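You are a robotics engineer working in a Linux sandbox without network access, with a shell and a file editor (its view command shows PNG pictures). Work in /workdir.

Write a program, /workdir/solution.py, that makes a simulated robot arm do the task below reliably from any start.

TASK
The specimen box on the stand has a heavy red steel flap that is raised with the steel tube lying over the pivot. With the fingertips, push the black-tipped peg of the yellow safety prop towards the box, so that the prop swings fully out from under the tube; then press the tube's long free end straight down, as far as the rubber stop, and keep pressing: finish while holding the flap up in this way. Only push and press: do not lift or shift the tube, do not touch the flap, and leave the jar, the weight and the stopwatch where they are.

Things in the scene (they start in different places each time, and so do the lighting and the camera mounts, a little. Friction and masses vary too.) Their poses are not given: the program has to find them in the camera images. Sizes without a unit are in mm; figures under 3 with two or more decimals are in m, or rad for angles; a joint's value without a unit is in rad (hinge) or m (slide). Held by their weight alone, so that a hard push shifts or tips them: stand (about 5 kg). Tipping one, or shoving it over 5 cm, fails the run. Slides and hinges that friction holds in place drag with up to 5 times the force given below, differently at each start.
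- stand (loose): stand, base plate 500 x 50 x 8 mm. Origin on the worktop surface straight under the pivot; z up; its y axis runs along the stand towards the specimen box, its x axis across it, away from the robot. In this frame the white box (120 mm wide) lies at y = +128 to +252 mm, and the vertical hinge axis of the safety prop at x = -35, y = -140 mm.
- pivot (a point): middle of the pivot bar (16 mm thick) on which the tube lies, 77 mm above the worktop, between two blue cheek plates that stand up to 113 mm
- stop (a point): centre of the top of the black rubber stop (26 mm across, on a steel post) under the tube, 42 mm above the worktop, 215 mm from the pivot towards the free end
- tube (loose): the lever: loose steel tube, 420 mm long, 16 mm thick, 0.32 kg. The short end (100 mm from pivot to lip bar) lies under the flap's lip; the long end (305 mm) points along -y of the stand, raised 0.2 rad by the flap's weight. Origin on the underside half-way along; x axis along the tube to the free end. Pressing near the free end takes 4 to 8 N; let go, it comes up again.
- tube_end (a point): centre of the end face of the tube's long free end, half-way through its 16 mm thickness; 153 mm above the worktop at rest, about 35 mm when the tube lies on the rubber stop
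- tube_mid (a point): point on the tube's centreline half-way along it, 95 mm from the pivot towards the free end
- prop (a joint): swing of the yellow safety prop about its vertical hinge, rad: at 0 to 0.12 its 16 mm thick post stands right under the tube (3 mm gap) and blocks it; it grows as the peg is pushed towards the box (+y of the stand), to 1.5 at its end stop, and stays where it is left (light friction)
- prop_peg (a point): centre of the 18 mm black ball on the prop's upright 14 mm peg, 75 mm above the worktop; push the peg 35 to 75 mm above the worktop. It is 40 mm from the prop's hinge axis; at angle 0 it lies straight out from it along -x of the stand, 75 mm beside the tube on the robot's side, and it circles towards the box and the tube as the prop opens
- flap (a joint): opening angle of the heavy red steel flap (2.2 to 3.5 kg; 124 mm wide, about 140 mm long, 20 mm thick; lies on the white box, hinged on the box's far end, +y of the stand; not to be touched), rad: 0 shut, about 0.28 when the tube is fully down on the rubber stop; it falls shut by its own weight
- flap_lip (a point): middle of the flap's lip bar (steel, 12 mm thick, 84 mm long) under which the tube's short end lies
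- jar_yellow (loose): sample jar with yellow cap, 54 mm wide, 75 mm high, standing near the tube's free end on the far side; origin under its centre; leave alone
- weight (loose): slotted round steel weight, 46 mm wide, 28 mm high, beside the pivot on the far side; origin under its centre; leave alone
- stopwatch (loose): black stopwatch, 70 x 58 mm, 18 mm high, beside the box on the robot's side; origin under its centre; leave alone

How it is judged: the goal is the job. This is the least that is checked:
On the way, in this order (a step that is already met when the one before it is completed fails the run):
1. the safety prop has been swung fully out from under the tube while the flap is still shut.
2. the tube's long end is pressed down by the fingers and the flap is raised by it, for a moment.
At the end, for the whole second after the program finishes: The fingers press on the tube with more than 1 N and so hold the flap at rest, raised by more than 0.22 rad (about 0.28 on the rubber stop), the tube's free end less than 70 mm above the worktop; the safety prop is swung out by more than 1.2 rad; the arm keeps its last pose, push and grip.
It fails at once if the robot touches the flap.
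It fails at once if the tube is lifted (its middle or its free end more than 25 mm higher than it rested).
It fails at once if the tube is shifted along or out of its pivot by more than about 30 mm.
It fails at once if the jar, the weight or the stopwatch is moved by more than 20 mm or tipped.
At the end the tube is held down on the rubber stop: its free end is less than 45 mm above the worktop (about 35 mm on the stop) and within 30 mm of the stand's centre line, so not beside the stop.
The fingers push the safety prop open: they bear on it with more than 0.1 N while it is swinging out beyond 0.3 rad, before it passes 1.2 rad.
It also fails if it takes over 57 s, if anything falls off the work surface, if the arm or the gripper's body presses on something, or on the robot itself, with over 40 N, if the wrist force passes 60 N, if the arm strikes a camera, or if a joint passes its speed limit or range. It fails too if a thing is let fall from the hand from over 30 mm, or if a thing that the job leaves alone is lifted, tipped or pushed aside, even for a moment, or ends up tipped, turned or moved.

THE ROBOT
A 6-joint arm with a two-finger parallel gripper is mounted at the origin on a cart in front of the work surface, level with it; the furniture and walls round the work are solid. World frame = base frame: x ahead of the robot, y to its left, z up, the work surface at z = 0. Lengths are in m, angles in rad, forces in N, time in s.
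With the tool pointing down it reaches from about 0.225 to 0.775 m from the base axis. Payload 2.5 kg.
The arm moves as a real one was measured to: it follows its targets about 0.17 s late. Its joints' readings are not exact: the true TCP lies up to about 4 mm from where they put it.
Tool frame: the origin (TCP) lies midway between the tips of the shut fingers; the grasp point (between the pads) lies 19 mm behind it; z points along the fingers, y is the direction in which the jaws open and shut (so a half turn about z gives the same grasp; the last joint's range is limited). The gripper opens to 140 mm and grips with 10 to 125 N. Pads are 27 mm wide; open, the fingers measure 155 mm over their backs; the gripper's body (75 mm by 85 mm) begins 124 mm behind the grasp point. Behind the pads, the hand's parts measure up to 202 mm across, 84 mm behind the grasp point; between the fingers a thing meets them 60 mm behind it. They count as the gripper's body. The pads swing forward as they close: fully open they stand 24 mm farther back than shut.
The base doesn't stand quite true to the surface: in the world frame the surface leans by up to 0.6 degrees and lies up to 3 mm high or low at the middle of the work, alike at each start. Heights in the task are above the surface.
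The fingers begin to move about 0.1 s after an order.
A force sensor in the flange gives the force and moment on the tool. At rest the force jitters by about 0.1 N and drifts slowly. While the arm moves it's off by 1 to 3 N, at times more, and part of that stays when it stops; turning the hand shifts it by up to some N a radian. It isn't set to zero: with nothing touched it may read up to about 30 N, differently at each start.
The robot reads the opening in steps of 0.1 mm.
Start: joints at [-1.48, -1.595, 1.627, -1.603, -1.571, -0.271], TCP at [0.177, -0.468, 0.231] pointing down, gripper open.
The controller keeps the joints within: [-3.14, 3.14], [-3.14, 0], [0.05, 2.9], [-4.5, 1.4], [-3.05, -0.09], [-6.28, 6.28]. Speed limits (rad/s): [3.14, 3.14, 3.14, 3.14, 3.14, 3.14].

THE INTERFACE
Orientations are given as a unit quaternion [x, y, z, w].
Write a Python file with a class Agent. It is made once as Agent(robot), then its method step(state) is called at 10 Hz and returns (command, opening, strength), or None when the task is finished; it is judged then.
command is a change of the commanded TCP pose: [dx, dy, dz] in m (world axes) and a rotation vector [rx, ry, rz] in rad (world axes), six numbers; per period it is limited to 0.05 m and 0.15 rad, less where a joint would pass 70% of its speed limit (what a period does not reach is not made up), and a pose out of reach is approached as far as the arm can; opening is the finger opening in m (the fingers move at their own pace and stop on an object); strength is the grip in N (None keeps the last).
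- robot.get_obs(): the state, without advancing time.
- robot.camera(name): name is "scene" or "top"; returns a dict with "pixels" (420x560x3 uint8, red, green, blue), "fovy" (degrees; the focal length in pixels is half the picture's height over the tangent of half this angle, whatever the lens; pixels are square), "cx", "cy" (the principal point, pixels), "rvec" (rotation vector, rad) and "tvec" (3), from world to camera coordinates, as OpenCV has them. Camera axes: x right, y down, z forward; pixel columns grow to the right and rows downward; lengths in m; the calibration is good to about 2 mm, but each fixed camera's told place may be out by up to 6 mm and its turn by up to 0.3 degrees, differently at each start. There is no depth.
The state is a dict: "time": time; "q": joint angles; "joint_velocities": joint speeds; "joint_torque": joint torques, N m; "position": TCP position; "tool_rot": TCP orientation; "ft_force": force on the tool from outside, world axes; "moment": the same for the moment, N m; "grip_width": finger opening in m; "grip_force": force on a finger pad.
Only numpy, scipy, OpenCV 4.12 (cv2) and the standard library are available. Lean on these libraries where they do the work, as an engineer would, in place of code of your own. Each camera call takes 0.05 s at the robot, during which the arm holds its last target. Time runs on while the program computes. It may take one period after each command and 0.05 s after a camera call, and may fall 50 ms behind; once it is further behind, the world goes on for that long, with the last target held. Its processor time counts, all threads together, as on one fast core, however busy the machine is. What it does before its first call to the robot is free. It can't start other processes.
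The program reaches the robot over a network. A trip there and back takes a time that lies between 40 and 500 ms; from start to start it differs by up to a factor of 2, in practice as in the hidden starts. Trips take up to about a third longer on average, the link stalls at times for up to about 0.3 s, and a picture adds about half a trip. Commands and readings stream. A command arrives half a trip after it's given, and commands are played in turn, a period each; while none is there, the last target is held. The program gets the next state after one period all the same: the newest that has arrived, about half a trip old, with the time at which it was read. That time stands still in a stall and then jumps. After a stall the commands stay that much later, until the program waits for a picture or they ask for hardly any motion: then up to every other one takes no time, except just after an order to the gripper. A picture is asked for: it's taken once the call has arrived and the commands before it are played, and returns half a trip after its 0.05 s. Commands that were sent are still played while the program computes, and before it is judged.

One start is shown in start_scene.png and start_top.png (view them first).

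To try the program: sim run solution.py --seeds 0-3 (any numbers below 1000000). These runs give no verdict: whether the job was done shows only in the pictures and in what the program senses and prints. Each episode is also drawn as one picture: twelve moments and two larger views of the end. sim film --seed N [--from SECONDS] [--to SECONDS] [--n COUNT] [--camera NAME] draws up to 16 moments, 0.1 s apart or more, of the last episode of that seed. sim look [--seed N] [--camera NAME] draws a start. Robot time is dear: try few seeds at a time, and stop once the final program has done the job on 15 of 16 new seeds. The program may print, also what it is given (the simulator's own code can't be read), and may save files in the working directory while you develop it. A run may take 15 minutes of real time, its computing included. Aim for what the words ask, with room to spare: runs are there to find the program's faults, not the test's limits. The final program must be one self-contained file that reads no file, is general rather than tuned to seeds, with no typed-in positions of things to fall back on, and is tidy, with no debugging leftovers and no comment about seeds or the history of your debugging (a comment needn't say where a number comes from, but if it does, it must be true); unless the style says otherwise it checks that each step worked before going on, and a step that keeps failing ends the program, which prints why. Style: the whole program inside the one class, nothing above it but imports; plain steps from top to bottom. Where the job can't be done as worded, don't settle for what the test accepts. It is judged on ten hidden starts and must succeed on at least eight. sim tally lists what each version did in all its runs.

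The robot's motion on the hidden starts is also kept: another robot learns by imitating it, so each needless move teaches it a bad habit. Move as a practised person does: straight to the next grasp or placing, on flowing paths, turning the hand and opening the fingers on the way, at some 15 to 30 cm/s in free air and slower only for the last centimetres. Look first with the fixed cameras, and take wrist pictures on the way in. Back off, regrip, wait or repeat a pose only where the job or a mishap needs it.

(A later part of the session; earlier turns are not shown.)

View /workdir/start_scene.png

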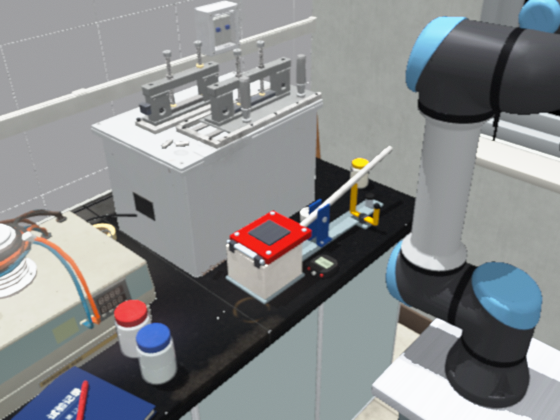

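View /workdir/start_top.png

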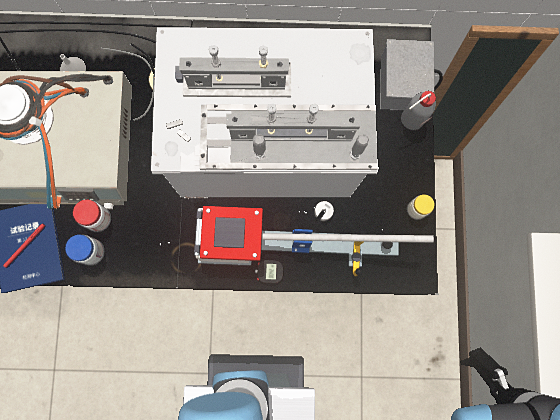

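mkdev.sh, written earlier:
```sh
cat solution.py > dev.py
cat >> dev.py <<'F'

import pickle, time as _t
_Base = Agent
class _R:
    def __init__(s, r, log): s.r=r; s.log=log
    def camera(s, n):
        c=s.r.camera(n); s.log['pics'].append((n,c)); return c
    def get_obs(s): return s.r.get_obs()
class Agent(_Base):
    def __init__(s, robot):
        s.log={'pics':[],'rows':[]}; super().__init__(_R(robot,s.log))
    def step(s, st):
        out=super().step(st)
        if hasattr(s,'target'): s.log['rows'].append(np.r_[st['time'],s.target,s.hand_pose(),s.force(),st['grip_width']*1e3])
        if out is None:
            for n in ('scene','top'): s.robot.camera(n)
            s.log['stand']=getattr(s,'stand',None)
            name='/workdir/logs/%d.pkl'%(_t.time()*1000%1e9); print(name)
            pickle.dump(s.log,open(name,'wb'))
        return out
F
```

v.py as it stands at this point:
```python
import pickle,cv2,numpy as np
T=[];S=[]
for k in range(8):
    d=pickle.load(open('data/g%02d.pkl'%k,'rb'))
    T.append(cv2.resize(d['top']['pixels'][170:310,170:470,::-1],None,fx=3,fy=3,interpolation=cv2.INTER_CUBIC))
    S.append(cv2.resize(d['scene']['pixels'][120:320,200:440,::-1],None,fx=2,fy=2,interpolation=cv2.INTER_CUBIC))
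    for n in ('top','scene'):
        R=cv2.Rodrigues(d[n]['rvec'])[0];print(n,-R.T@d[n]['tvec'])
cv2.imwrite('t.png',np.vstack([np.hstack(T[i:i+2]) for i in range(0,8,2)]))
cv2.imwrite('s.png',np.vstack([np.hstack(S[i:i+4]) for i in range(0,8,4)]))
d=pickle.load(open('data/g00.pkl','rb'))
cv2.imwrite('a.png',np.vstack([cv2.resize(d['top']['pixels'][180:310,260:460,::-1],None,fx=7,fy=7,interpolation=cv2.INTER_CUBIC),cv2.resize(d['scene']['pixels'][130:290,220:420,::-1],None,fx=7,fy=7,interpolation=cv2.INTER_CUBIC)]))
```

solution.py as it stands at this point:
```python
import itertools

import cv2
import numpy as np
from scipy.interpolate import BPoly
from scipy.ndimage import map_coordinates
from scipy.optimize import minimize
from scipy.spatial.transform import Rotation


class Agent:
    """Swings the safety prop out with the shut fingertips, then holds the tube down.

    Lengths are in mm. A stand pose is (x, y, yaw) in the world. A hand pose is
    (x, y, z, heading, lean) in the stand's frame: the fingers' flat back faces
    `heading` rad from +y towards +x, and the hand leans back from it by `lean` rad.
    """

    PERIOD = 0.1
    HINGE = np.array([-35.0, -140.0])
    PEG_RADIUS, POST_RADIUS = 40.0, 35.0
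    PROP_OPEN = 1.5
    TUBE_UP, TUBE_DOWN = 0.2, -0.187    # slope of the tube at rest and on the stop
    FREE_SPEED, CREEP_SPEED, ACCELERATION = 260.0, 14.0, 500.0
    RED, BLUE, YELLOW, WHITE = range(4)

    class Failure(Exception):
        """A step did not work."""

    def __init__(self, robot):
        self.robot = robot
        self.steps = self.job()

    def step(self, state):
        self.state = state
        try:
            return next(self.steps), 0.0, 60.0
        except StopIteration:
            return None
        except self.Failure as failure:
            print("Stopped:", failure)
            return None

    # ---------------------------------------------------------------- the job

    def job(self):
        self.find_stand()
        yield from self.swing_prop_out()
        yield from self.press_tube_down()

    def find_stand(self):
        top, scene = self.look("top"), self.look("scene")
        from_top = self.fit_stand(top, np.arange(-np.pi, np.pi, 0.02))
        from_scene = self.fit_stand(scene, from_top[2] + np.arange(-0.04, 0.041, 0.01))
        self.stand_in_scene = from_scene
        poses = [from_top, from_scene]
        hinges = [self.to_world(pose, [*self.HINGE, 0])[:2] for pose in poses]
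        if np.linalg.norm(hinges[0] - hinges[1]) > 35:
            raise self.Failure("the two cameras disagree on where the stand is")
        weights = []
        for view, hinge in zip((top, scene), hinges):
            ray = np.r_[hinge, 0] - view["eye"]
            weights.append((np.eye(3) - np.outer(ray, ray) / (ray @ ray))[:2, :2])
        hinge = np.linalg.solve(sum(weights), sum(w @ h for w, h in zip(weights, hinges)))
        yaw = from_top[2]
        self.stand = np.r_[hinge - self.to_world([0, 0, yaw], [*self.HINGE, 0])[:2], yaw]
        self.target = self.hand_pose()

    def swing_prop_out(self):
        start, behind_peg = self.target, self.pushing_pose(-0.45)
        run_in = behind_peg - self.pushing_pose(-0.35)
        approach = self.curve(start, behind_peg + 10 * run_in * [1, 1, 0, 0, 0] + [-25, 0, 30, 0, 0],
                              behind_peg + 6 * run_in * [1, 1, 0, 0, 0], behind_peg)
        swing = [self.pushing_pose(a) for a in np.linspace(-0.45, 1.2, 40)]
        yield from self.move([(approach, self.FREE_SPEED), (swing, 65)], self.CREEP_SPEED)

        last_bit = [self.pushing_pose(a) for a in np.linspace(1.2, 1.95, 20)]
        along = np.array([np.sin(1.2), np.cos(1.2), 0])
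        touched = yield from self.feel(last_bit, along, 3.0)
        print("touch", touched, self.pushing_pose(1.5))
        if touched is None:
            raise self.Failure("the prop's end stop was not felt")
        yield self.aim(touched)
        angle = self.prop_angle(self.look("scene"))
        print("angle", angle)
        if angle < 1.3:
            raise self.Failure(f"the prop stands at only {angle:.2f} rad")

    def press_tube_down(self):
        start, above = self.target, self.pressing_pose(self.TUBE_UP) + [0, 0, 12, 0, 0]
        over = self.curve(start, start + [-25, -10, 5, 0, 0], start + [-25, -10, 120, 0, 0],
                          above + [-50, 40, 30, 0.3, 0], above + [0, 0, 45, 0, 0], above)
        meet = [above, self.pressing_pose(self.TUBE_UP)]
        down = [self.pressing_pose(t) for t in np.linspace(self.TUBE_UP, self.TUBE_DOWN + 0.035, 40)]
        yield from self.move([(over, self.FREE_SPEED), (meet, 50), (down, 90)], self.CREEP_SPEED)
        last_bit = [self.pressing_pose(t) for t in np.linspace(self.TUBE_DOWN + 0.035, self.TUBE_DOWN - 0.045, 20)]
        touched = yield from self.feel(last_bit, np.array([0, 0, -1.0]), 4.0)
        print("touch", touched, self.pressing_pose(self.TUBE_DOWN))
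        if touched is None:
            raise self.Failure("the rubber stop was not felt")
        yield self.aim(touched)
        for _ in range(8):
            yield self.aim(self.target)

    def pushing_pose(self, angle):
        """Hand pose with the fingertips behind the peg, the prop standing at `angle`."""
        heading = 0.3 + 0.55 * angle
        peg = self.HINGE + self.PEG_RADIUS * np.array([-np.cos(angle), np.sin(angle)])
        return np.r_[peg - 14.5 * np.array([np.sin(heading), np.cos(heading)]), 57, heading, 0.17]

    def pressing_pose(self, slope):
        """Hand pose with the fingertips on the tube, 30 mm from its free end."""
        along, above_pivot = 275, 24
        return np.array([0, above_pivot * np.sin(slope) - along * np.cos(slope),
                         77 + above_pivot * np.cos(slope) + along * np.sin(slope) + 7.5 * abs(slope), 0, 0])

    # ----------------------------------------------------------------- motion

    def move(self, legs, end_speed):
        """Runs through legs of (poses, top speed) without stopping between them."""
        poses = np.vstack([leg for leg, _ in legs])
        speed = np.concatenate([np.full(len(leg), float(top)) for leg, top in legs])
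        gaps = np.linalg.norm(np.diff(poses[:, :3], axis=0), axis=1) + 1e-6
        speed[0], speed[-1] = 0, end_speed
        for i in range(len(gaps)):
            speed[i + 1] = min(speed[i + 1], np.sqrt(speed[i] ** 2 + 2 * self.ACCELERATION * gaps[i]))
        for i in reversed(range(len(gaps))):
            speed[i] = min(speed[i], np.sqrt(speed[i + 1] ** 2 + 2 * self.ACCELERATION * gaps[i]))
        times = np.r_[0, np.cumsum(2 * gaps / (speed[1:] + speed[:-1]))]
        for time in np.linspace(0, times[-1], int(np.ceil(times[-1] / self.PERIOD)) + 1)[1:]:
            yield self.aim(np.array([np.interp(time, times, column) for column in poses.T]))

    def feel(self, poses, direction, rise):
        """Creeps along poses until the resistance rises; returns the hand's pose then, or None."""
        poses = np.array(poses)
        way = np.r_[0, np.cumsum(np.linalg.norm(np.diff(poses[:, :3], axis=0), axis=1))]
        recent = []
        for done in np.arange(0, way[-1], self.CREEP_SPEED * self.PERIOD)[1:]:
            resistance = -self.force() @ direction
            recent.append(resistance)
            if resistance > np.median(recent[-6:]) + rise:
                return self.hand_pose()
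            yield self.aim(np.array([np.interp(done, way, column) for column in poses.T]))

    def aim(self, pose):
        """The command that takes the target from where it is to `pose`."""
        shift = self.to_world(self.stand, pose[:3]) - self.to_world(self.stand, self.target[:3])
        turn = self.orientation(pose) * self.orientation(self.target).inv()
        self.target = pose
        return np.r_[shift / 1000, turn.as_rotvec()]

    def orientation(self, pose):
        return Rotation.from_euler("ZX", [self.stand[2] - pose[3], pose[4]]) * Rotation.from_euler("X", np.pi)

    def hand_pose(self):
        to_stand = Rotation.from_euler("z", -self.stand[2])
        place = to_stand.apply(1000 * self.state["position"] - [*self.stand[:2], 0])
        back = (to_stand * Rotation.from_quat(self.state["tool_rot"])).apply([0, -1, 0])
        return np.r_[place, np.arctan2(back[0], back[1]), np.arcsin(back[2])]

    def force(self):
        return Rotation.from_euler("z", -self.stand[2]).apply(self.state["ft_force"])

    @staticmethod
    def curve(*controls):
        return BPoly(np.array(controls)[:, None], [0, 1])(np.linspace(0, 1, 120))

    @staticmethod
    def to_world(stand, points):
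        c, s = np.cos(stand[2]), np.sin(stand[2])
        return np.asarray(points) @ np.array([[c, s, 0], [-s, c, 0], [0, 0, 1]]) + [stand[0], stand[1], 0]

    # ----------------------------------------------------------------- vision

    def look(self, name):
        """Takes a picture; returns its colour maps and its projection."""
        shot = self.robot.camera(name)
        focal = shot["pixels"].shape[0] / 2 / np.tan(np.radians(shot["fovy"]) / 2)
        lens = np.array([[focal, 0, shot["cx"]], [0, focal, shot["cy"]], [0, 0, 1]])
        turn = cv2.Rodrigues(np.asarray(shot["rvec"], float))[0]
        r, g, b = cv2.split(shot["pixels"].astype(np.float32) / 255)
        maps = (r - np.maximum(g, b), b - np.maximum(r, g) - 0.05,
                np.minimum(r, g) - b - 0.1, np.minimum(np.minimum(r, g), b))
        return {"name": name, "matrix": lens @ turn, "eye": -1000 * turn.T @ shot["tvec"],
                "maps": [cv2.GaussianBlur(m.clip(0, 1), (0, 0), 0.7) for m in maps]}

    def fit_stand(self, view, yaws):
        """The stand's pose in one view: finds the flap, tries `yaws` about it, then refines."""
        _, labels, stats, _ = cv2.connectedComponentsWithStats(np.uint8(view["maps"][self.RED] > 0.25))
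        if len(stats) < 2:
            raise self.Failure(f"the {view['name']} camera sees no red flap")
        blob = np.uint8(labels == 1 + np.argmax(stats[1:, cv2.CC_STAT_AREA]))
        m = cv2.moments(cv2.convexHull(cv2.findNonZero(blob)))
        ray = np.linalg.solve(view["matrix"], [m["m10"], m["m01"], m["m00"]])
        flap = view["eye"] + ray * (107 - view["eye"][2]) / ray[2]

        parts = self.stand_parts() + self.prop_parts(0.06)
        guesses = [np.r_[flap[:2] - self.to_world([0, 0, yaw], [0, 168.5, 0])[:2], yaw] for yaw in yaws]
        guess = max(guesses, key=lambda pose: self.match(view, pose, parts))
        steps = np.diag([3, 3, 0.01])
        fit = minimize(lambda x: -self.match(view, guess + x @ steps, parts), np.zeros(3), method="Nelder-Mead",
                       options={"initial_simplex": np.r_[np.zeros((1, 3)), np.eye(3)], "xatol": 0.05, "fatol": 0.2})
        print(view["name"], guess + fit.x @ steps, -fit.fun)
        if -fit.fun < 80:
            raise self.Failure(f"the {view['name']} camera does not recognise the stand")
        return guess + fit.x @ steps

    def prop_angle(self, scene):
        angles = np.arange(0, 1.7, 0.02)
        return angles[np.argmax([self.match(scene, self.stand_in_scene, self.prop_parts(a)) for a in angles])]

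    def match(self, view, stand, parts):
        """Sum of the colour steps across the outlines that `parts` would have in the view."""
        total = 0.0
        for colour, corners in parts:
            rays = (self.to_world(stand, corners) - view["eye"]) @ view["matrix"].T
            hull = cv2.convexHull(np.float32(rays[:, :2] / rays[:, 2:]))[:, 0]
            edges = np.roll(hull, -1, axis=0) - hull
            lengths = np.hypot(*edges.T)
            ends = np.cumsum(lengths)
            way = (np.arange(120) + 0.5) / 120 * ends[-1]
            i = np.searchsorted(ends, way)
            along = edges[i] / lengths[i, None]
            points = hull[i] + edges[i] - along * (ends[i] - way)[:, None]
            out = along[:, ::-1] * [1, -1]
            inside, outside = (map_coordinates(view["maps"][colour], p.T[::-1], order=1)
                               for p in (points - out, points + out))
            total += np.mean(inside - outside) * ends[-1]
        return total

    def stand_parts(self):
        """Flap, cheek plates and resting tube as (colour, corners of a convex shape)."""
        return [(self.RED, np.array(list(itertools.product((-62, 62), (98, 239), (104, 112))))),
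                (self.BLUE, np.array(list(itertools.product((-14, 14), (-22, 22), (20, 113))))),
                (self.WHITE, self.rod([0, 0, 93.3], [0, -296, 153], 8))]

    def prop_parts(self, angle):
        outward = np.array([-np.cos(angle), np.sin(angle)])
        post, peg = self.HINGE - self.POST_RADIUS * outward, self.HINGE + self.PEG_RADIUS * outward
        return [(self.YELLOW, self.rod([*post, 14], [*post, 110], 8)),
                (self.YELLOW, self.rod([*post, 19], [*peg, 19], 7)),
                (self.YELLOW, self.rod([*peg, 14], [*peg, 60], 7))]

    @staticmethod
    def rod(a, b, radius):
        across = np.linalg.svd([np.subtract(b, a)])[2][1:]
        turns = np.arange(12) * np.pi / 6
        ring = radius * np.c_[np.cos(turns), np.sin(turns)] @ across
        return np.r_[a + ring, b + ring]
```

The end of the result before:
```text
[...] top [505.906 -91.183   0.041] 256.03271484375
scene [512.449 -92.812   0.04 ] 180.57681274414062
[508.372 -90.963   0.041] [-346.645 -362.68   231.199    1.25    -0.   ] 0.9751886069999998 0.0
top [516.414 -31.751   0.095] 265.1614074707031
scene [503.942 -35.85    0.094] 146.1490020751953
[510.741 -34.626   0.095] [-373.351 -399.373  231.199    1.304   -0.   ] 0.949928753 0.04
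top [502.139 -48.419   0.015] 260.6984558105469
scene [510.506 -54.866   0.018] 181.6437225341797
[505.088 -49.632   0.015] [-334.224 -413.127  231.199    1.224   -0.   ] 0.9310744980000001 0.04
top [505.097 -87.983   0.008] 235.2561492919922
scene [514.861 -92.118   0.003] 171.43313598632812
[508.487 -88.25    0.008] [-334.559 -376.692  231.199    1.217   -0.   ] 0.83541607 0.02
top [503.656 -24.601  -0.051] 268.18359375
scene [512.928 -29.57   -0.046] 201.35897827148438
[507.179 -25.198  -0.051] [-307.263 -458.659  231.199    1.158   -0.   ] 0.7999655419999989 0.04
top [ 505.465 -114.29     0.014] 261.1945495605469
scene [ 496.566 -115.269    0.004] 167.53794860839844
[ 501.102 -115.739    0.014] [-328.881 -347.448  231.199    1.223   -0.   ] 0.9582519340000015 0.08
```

```bash
cd /workdir; sed -i 's/np.arange(-np.pi, np.pi, 0.02)/np.arange(-0.8, 0.8, 0.02)/' solution.py; sh mkdev.sh; sim run dev.py --seeds 0; cat > show.py <<'E'
import pickle,sys,glob,numpy as np,cv2
np.set_printoptions(precision=2,suppress=True,linewidth=200,threshold=100000)
f=sorted(glob.glob('logs/*.pkl'))[int(sys.argv[1])];L=pickle.load(open(f,'rb'))
for r in L['rows'][int(sys.argv[2]) if len(sys.argv)>2 else 0:]:print(' '.join('%7.2f'%x for x in r))
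P=L['pics'][2:]
cv2.imwrite('a.png',np.hstack([cv2.resize(c['pixels'][60:310,200:460,::-1],None,fx=3,fy=3,interpolation=cv2.INTER_CUBIC) for n,c in P]))
E
python3 show.py -1; ls pics
```

```text
seed 0: ran (7.4 s)
  peaks (forces smoothed over 0.04 s; joint_speed as a share of its limit): {'wrist_N': 6.9, 'joint_speed': 0.32}
  printed:
    top [ 5.16416927e+02 -3.17506055e+01  9.51229368e-02] 265.1533508300781
    scene [ 5.03951352e+02 -3.58487378e+01  9.42253931e-02] 146.1515655517578
    touch None [ -50.91236818 -106.35226003   57.            1.125         0.17      ]
    Stopped: the prop's end stop was not felt
    /workdir/logs/225993481.pkl
seed 0 drawn, picture: /workdir/pics/film_9_0.png
1 run
   0.00 -369.61 -396.97  229.39    1.29    0.00 -373.38 -399.35  231.20    1.30   -0.00    3.76    5.29   -9.39  140.03
   0.47 -365.80 -394.55  227.55    1.27    0.00 -373.38 -399.35  231.20    1.30   -0.00    3.55    5.37   -9.23  140.03
   0.58 -356.20 -388.47  222.92    1.23    0.01 -373.11 -399.23  231.10    1.30    0.00    3.00    5.46   -9.88  140.03
   0.67 -343.09 -380.16  216.56    1.18    0.02 -371.64 -398.28  230.36    1.30    0.00    3.16    5.35   -9.29  123.86
   0.78 -326.09 -369.36  208.28    1.11    0.03 -367.66 -395.76  228.39    1.28    0.00    1.73    5.84   -9.29   94.71
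   0.88 -306.43 -356.86  198.62    1.03    0.04 -362.04 -392.24  225.73    1.26    0.01    2.85    5.40   -9.59   71.83
   0.97 -286.55 -344.18  188.75    0.94    0.05 -354.10 -387.33  221.93    1.22    0.01    1.68    5.08   -9.49   46.86
   1.08 -266.71 -331.49  178.81    0.86    0.06 -340.56 -378.92  215.38    1.17    0.02    1.70    5.85   -8.92   19.69
   1.17 -246.92 -318.78  168.77    0.78    0.07 -327.00 -370.48  208.80    1.11    0.03    2.07    5.36   -9.69    0.99
   1.27 -227.20 -306.05  158.64    0.70    0.08 -308.54 -358.88  199.76    1.04    0.04    1.39    5.78   -9.32    0.00
   1.38 -207.56 -293.29  148.39    0.62    0.09 -287.47 -345.53  189.33    0.95    0.05    1.28    6.56  -10.68    0.00
   1.47 -188.02 -280.48  138.00    0.54    0.10 -269.40 -334.01  180.28    0.88    0.06    0.95    5.53   -9.35    0.00
   1.56 -168.62 -267.61  127.46    0.46    0.11 -251.30 -322.42  171.06    0.80    0.07   -0.51    5.98   -9.22    0.00
   1.67 -149.38 -254.63  116.73    0.39    0.12 -229.95 -308.66  160.17    0.71    0.08    0.40    5.16   -9.26    0.00
   1.77 -130.39 -241.49  105.76    0.31    0.13 -208.69 -294.85  149.09    0.63    0.09   -0.61    6.30   -9.31    0.00
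   1.88 -111.77 -228.08   94.48    0.24    0.14 -187.54 -280.99  137.86    0.54    0.10   -0.27    4.58   -9.50    0.00
   1.98  -93.86 -214.19   82.80    0.17    0.15 -168.16 -268.11  127.33    0.46    0.11   -0.93    4.16   -9.32    0.00
   2.08  -79.28 -201.05   72.03    0.11    0.16 -150.57 -256.20  117.50    0.39    0.12   -1.67    4.33   -9.24    0.00
   2.18  -70.14 -189.02   63.17    0.07    0.17 -130.05 -241.92  105.62    0.31    0.13   -2.73    4.59   -9.02    0.00
   2.28  -68.88 -177.90   57.79    0.05    0.17 -111.59 -228.43   94.32    0.24    0.14   -0.85    5.21   -8.65    0.00
   2.38  -72.45 -170.87   57.00    0.07    0.17  -94.69 -214.85   83.06    0.17    0.15   -2.40    3.49   -9.99    0.00
   2.48  -75.59 -165.31   57.00    0.15    0.17  -81.26 -201.77   72.72    0.12    0.16   -1.94    2.87  -10.01    0.00
   2.58  -77.92 -159.36   57.00    0.23    0.17  -73.43 -189.52   64.52    0.08    0.17   -1.02    3.62   -9.26    0.00
   2.68  -79.40 -153.15   57.00    0.31    0.17  -71.59 -179.31   59.69    0.07    0.17   -2.01    3.20  -10.01    0.00
   2.78  -79.97 -146.79   57.00    0.39    0.17  -73.12 -171.73   57.85    0.10    0.17   -0.97    3.47  -10.61    0.00
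   2.88  -79.62 -140.42   57.00    0.47    0.17  -75.33 -165.96   57.31    0.15    0.17   -1.55    3.03   -9.54    0.00
   2.97  -78.33 -134.16   57.00    0.56    0.17  -77.29 -160.31   57.14    0.22    0.17   -1.44    4.18   -8.44    0.00
   3.08  -76.12 -128.17   57.00    0.64    0.17  -78.95 -153.02   57.08    0.31    0.17   -0.75    4.54   -8.93    0.00
   3.18  -73.03 -122.59   57.00    0.73    0.17  -79.48 -146.73   57.05    0.39    0.17   -1.37    3.71   -9.60   -0.00
   3.28  -69.10 -117.56   57.00    0.82    0.17  -79.60 -140.81   56.97    0.48    0.17   -7.87    1.87   -7.12   -0.00
   3.38  -64.46 -113.25   57.00    0.91    0.17  -78.56 -135.09   56.91    0.55    0.17   -6.89    2.26   -7.72   -0.00
   3.48  -61.37 -111.03   57.00    0.96    0.17  -76.42 -129.05   56.86    0.64    0.17   -6.13    4.23   -7.71   -0.00
   3.58  -60.18 -110.30   57.00    0.98    0.17  -73.13 -122.94   56.77    0.73    0.17   -5.52    4.62   -8.50   -0.00
   3.68  -58.96 -109.61   57.00    1.00    0.17  -69.28 -117.90   56.69    0.82    0.17   -4.41    5.79   -8.91   -0.00
   3.78  -57.72 -108.96   57.00    1.02    0.17  -65.46 -114.01   56.67    0.89    0.17   -3.37    5.33   -8.84   -0.00
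   3.88  -56.46 -108.36   57.00    1.04    0.17  -62.67 -111.66   56.71    0.94    0.17   -2.27    5.88   -9.29   -0.00
   3.98  -55.17 -107.81   57.00    1.06    0.17  -60.90 -110.39   56.71    0.97    0.17   -2.78    6.62   -8.88   -0.00
   4.08  -53.86 -107.31   57.00    1.08    0.17  -59.60 -109.60   56.71    1.00    0.17   -2.22    6.67   -9.04   -0.00
   4.18  -52.54 -106.85   57.00    1.10    0.17  -58.18 -108.84   56.72    1.02    0.17   -1.94    6.20   -9.73   -0.00
   4.26  -51.20 -106.44   57.00    1.12    0.17  -57.21 -108.37   56.71    1.03    0.17   -0.82    5.49   -9.21   -0.00
   4.38  -49.85 -106.08   57.00    1.14    0.17  -55.70 -107.71   56.72    1.06    0.17   -2.02    6.73   -9.68   -0.00
   4.47  -48.48 -105.78   57.00    1.16    0.17  -54.39 -107.19   56.72    1.08    0.17   -1.01    7.11   -9.67   -0.00
   4.58  -47.11 -105.52   57.00    1.18    0.17  -52.95 -106.69   56.72    1.10    0.17   -0.99    6.61   -9.33   -0.00
   4.68  -45.72 -105.32   57.00    1.20    0.17  -51.60 -106.27   56.72    1.12    0.17   -1.84    5.94   -8.78   -0.00
   4.77  -44.33 -105.17   57.00    1.22    0.17  -50.47 -105.97   56.72    1.14    0.17   -1.41    5.99   -9.59   -0.00
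   4.88  -42.93 -105.08   57.00    1.24    0.17  -48.98 -105.62   56.72    1.16    0.17   -0.93    6.29   -9.63   -0.00
   4.98  -41.53 -105.04   57.00    1.26    0.17  -47.48 -105.34   56.72    1.18    0.17   -0.44    6.85   -9.65   -0.00
   5.08  -40.13 -105.05   57.00    1.29    0.17  -46.21 -105.15   56.72    1.20    0.17   -0.33    6.19   -9.57   -0.00
   5.17  -38.74 -105.13   57.00    1.31    0.17  -44.81 -104.99   56.72    1.22    0.17   -1.10    5.80   -9.14   -0.00
   5.28  -37.34 -105.25   57.00    1.33    0.17  -43.29 -104.88   56.72    1.24    0.17    0.20    6.59   -9.58   -0.00
   5.38  -35.95 -105.43   57.00    1.35    0.17  -42.17 -104.81   56.61    1.27    0.17   -3.34    7.57   -6.57   -0.00
   5.47  -34.57 -105.67   57.00    1.37    0.17  -40.88 -104.96   56.66    1.28    0.17   -3.43    6.14   -7.60   -0.00
   5.58  -34.57 -105.67   57.00    1.37    0.17  -39.38 -105.10   56.66    1.31    0.17   -3.26    5.77   -7.91   -0.00
film_9_0.png
```

View /workdir/pics/film_9_0.png

View /workdir/a.png

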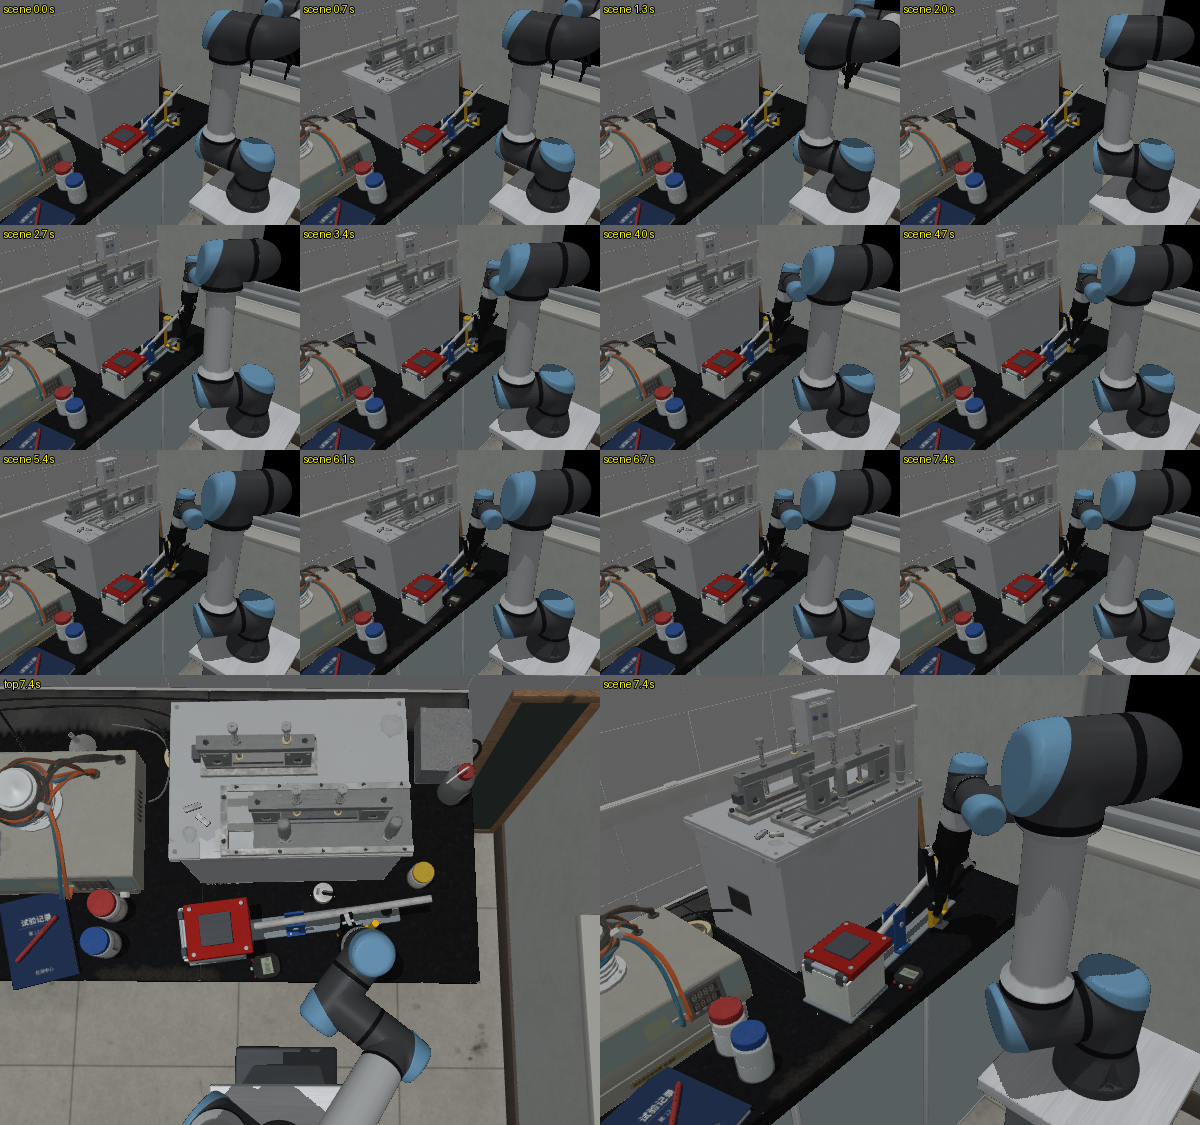

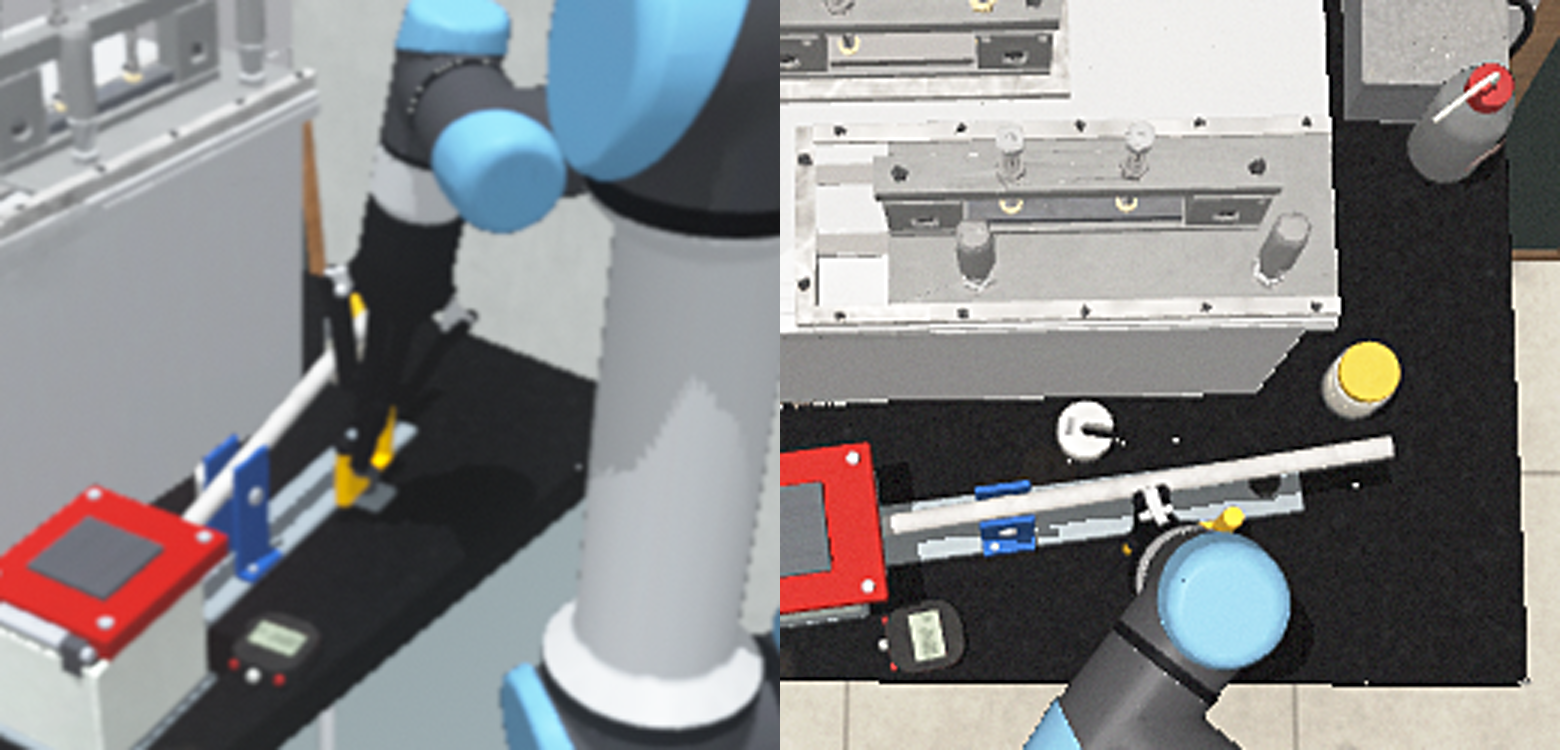

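```bash
cd /workdir; sim film --seed 0 --from 3.2 --to 6.8 --n 9 --camera scene; cat > ov.py <<'E'
import pickle,sys,glob,numpy as np,cv2
from solution import Agent
f=sorted(glob.glob('logs/*.pkl'))[int(sys.argv[1])];L=pickle.load(open(f,'rb'))
class R:
    def camera(s,n):return s.c
r=R();a=Agent(r);pose={}
for n,c in L['pics'][:2]:
    r.c=c;pose[n]=a.fit_stand(a.look(n),np.arange(-.3,.3,.02))
out=[]
for n,c in L['pics'][2:]:
    r.c=c;v=a.look(n);A=np.arange(0,1.8,.02);sc=[a.match(v,pose[n],a.prop_parts(x)) for x in A];an=A[np.argmax(sc)];print(n,an,max(sc))
    def pr(P):
        u=(a.to_world(pose[n],P)-v['eye'])@v['matrix'].T;return u[:,:2]/u[:,2:]
    o=np.int32(pr([[-35,-140,70]])[0])-45
    I=cv2.resize(c['pixels'][o[1]:o[1]+90,o[0]:o[0]+90,::-1],None,fx=8,fy=8,interpolation=cv2.INTER_CUBIC)
    I=np.uint8(255*(I/255)**.55)
    for k,P in a.prop_parts(an):cv2.polylines(I,[np.int32((cv2.convexHull(np.float32(pr(P)))-o)*8+4)],True,(0,255,0))
    cv2.circle(I,np.int32((pr([L['rows'][-1][1:4]])[0]-o)*8+4),3,(255,0,255),-1)
    out.append(I)
cv2.imwrite('a.png',np.hstack(out))
E
python3 ov.py -1
```

View /workdir/a.png

```text
picture: /workdir/pics/part_0_0.png
top [ 5.16416927e+02 -3.17506055e+01  9.51229368e-02] 265.1533508300781
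scene [ 5.03963589e+02 -3.58647036e+01  9.40470657e-02] 146.15357971191406
scene 1.12 13.36306
top 1.1 4.0942874
```

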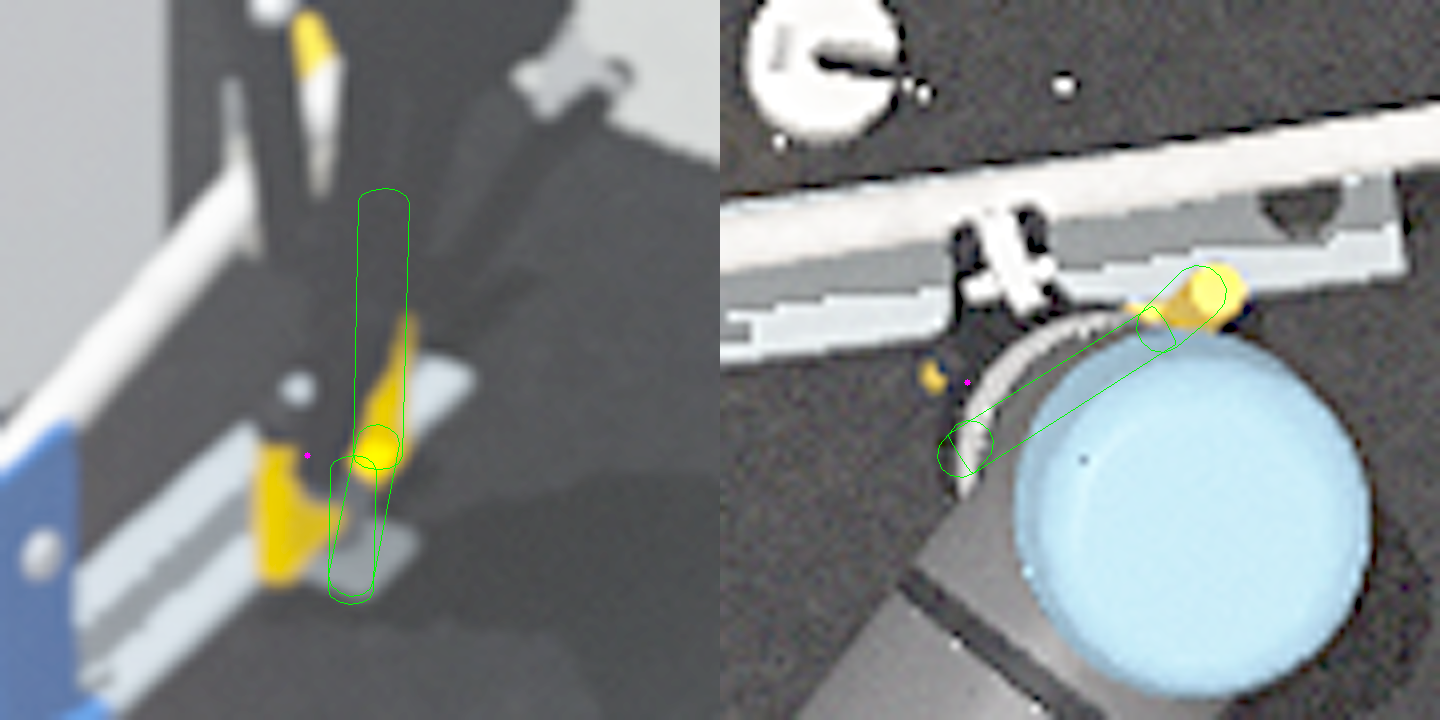

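```bash
cd /workdir; cat >> ov.py <<'E'
n,c=L['pics'][-1];r.c=c;a.fit_stand(a.look(n),np.arange(-.3,.3,.02))
A=L['pics'][0][1]['pixels'];B=c['pixels']
cv2.imwrite('b.png',cv2.resize(np.vstack([A,B,cv2.absdiff(A,B)]).reshape(3,420,560,3)[:,190:290,170:430].reshape(300,260,3)[...,::-1],None,fx=5,fy=5,interpolation=cv2.INTER_CUBIC))
E
python3 ov.py -1; sim tally
```

View /workdir/b.png

View /workdir/pics/part_0_0.png

```text
top [ 5.16416927e+02 -3.17506055e+01  9.51229368e-02] 265.1533508300781
scene [ 5.03963589e+02 -3.58647036e+01  9.40470657e-02] 146.15357971191406
scene 1.12 13.36306
top 1.1 4.0942874
top [ 5.24217076e+02 -3.06847087e+01  1.32340844e-01] 249.34326171875
version 1, grab.py: 8 runs, on seeds 0-7; peak wrist force 0 N, highest fall 0 mm, largest shift of a thing to be left alone 0 mm
version 2, dev.py: 1 runs, on seeds 0; peak wrist force 7 N, highest fall 0 mm, largest shift of a thing to be left alone 0 mm
The program as it stands hasn't run.
```

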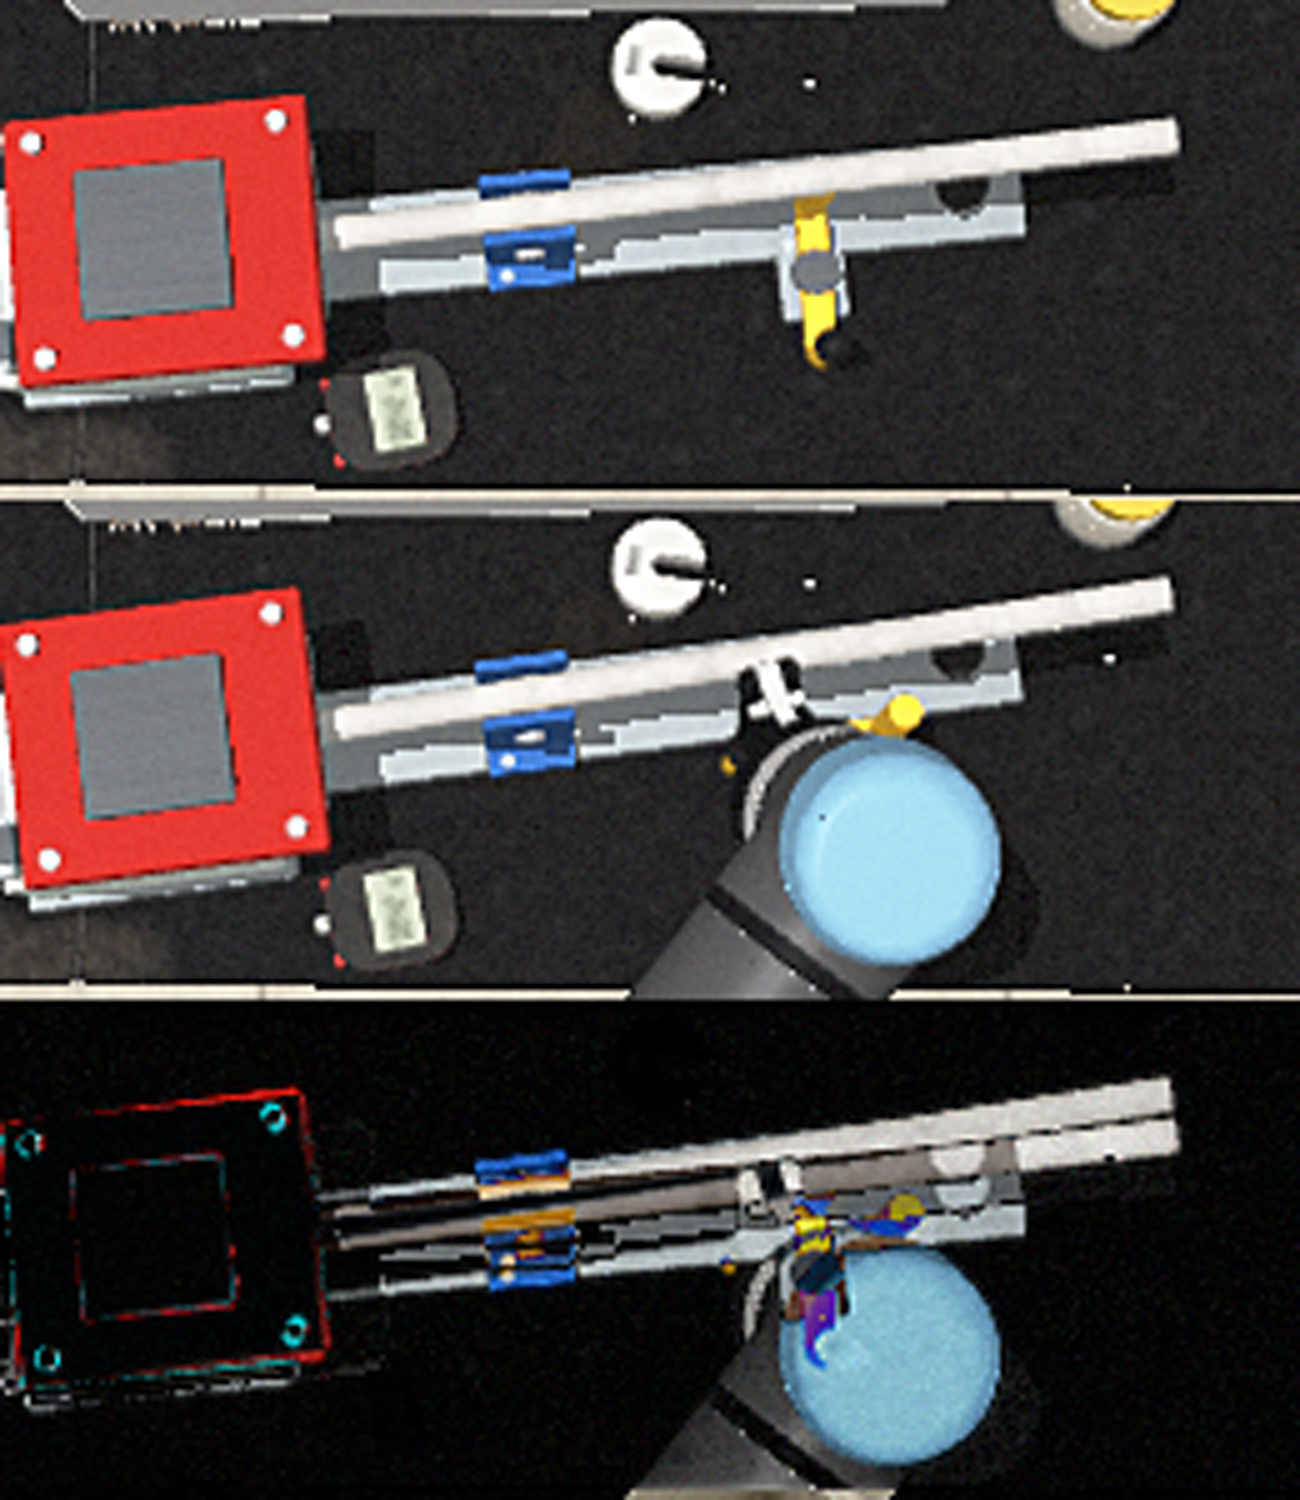

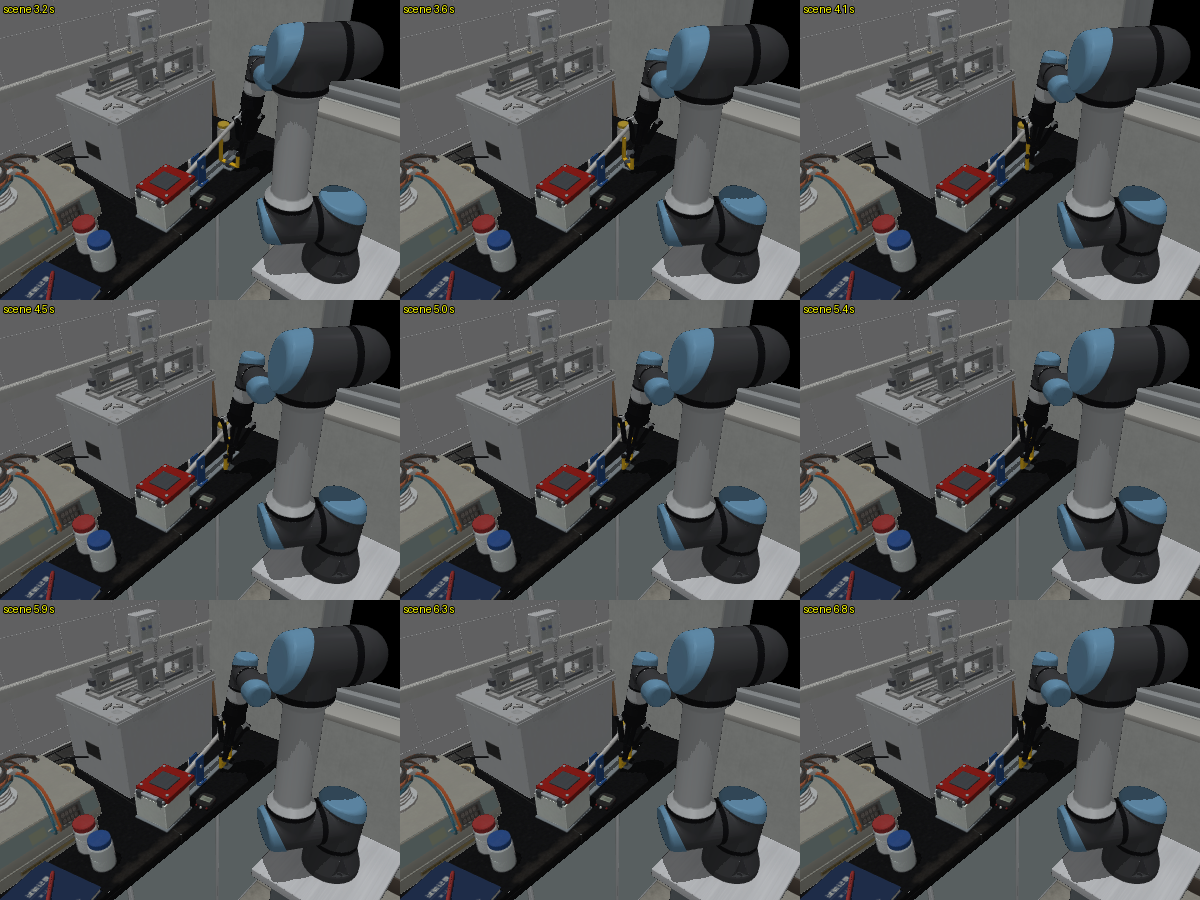

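```bash
cd /workdir; python3 - <<'E'
s=open('solution.py').read()
a=s.index("    def swing_prop_out");b=s.index("    def press_tube_down")
s=s[:a]+'''    def swing_prop_out(self):
        """Pushes the peg most of the way, looks how far it went, and pushes the rest.

        The stand yields to a few newtons at the peg, too few to feel the end stop by.
        """
        at_peg = self.pushing_pose(0)
        behind_peg = at_peg + [-1, -12, 0, 0, 0]
        approach = self.curve(self.target, behind_peg + [-50, -90, 35, 0.1, 0],
                              behind_peg + [-4, -45, 0, 0, 0], behind_peg)
        swing = [self.pushing_pose(a) for a in np.linspace(0, self.PROP_NEARLY_OPEN, 40)]
        yield from self.move([(approach, self.FREE_SPEED), (swing, 60)], 0)
        for pushes_left in (2, 1, 0):
            yield self.aim(self.target)
            angle = self.prop_angle(self.look("scene"))
            self.state = self.robot.get_obs()
            facing = np.array([np.sin(self.target[3]), np.cos(self.target[3]), 0])
            error = (self.hand_pose() - self.pushing_pose(angle))[:3] @ facing
            print("angle", angle, error, self.state["time"])
            if angle > self.PROP_OPEN - 0.1:
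                return
            if abs(error) > 18 or not pushes_left:
                raise self.Failure(f"the prop does not follow the fingers: it stands at {angle:.2f} rad")
            self.stand[:2] = self.to_world(self.stand, error * facing)[:2]
            self.target = self.target - np.r_[error * facing, 0, 0]
            yield from self.move([(self.curve(self.target, self.pushing_pose(self.PROP_OPEN - 0.02)), 45)], 0)

'''+s[b:]
s=s.replace("PROP_OPEN = 1.5","PROP_NEARLY_OPEN, PROP_OPEN = 1.1, 1.5")
s=s.replace("heading = 0.3 + 0.55 * angle","heading = 0.4 + 0.55 * min(angle, self.PROP_NEARLY_OPEN)")
s=s.replace("np.array([0, 0, -1.0]), 4.0","np.array([0, 0, -1.0]), 5.0")
open('solution.py','w').write(s)
E
cat > clr.py <<'E'
import pickle,numpy as np
from solution import Agent
from scipy.spatial import cKDTree
np.set_printoptions(precision=2,suppress=True,linewidth=160)
class R:
    def __init__(s,d):s.d=d
    def camera(s,n):return s.d[n]
d=pickle.load(open('data/g00.pkl','rb'));a=Agent(R(d));a.state=d['st'];a.find_stand();a.stand[2]=0
H=np.array([[x,y*np.interp(z,[0,45,80,165,200],[7.5,12,38,66,45]),-z] for z in np.arange(0,200,3) for x in np.linspace(-1,1,7)*(14 if z<70 else 19) for y in np.linspace(-1,1,15)])
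def seg(p,q):return np.linspace(p,q,150)
O={'tube':(seg([0,0,93],[0,-296,153]),8),'post':(seg([-32,-175,0],[-32,-175,104]),8),'peg':(seg([-38,-100,0],[-38,-100,75]),9)}
a.target=a.pushing_pose(1.5)
for i,c in enumerate(a.press_tube_down()):
    T=cKDTree(a.orientation(a.target).apply(H)+a.target[:3])
    print(a.target,round(np.linalg.norm(c[:3])*1e4),round(np.linalg.norm(c[3:]),2),{k:round(T.query(p)[0].min()-r) for k,(p,r) in O.items()})
    if i>17:break
E
python3 clr.py
```

```text
top [498.5  -69.81  -0.04] 225.52511596679688
scene [501.5  -74.16  -0.04] 172.3367156982422
[ -52.18 -108.72   57.77    1.      0.17] 24 0.0 {'tube': 23, 'post': 45, 'peg': 0}
[ -57.   -110.92   62.54    1.      0.17] 71 0.0 {'tube': 29, 'post': 45, 'peg': 6}
[ -61.59 -114.3    73.04    0.99    0.17] 119 0.01 {'tube': 39, 'post': 45, 'peg': 11}
[ -64.72 -119.73   88.58    0.97    0.16] 168 0.03 {'tube': 44, 'post': 42, 'peg': 21}
[ -65.75 -128.58  108.2     0.92    0.15] 216 0.05 {'tube': 44, 'post': 36, 'peg': 38}
[ -64.07 -141.7   129.65    0.84    0.13] 252 0.08 {'tube': 42, 'post': 33, 'peg': 59}
[ -59.85 -157.67  148.98    0.73    0.11] 254 0.11 {'tube': 42, 'post': 41, 'peg': 81}
[ -53.41 -175.9   165.51    0.61    0.09] 254 0.12 {'tube': 44, 'post': 54, 'peg': 103}
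[ -44.89 -195.8   178.87    0.48    0.06] 254 0.14 {'tube': 46, 'post': 69, 'peg': 125}
[ -34.29 -216.79  188.55    0.34    0.04] 254 0.15 {'tube': 45, 'post': 83, 'peg': 146}
[ -22.02 -237.33  193.31    0.19    0.02] 244 0.14 {'tube': 42, 'post': 96, 'peg': 165}
[ -10.5  -253.35  191.36    0.08    0.01] 198 0.11 {'tube': 36, 'post': 104, 'peg': 177}
[  -2.59 -262.34  182.53    0.02    0.  ] 149 0.06 {'tube': 26, 'post': 105, 'peg': 181}
[  -0.19 -264.59  172.81    0.      0.  ] 103 0.02 {'tube': 16, 'post': 101, 'peg': 178}
[   0.   -264.75  166.91    0.      0.  ] 59 0.0 {'tube': 10, 'post': 97, 'peg': 175}
[   0.   -264.75  162.01    0.      0.  ] 49 0.0 {'tube': 6, 'post': 94, 'peg': 172}
[   0.   -264.75  157.11    0.      0.  ] 49 0.0 {'tube': 1, 'post': 92, 'peg': 170}
[   0.   -266.44  150.51    0.      0.  ] 68 0.0 {'tube': -6, 'post': 90, 'peg': 169}
[   0.   -268.55  141.97    0.      0.  ] 88 0.0 {'tube': -8, 'post': 88, 'peg': 167}
```

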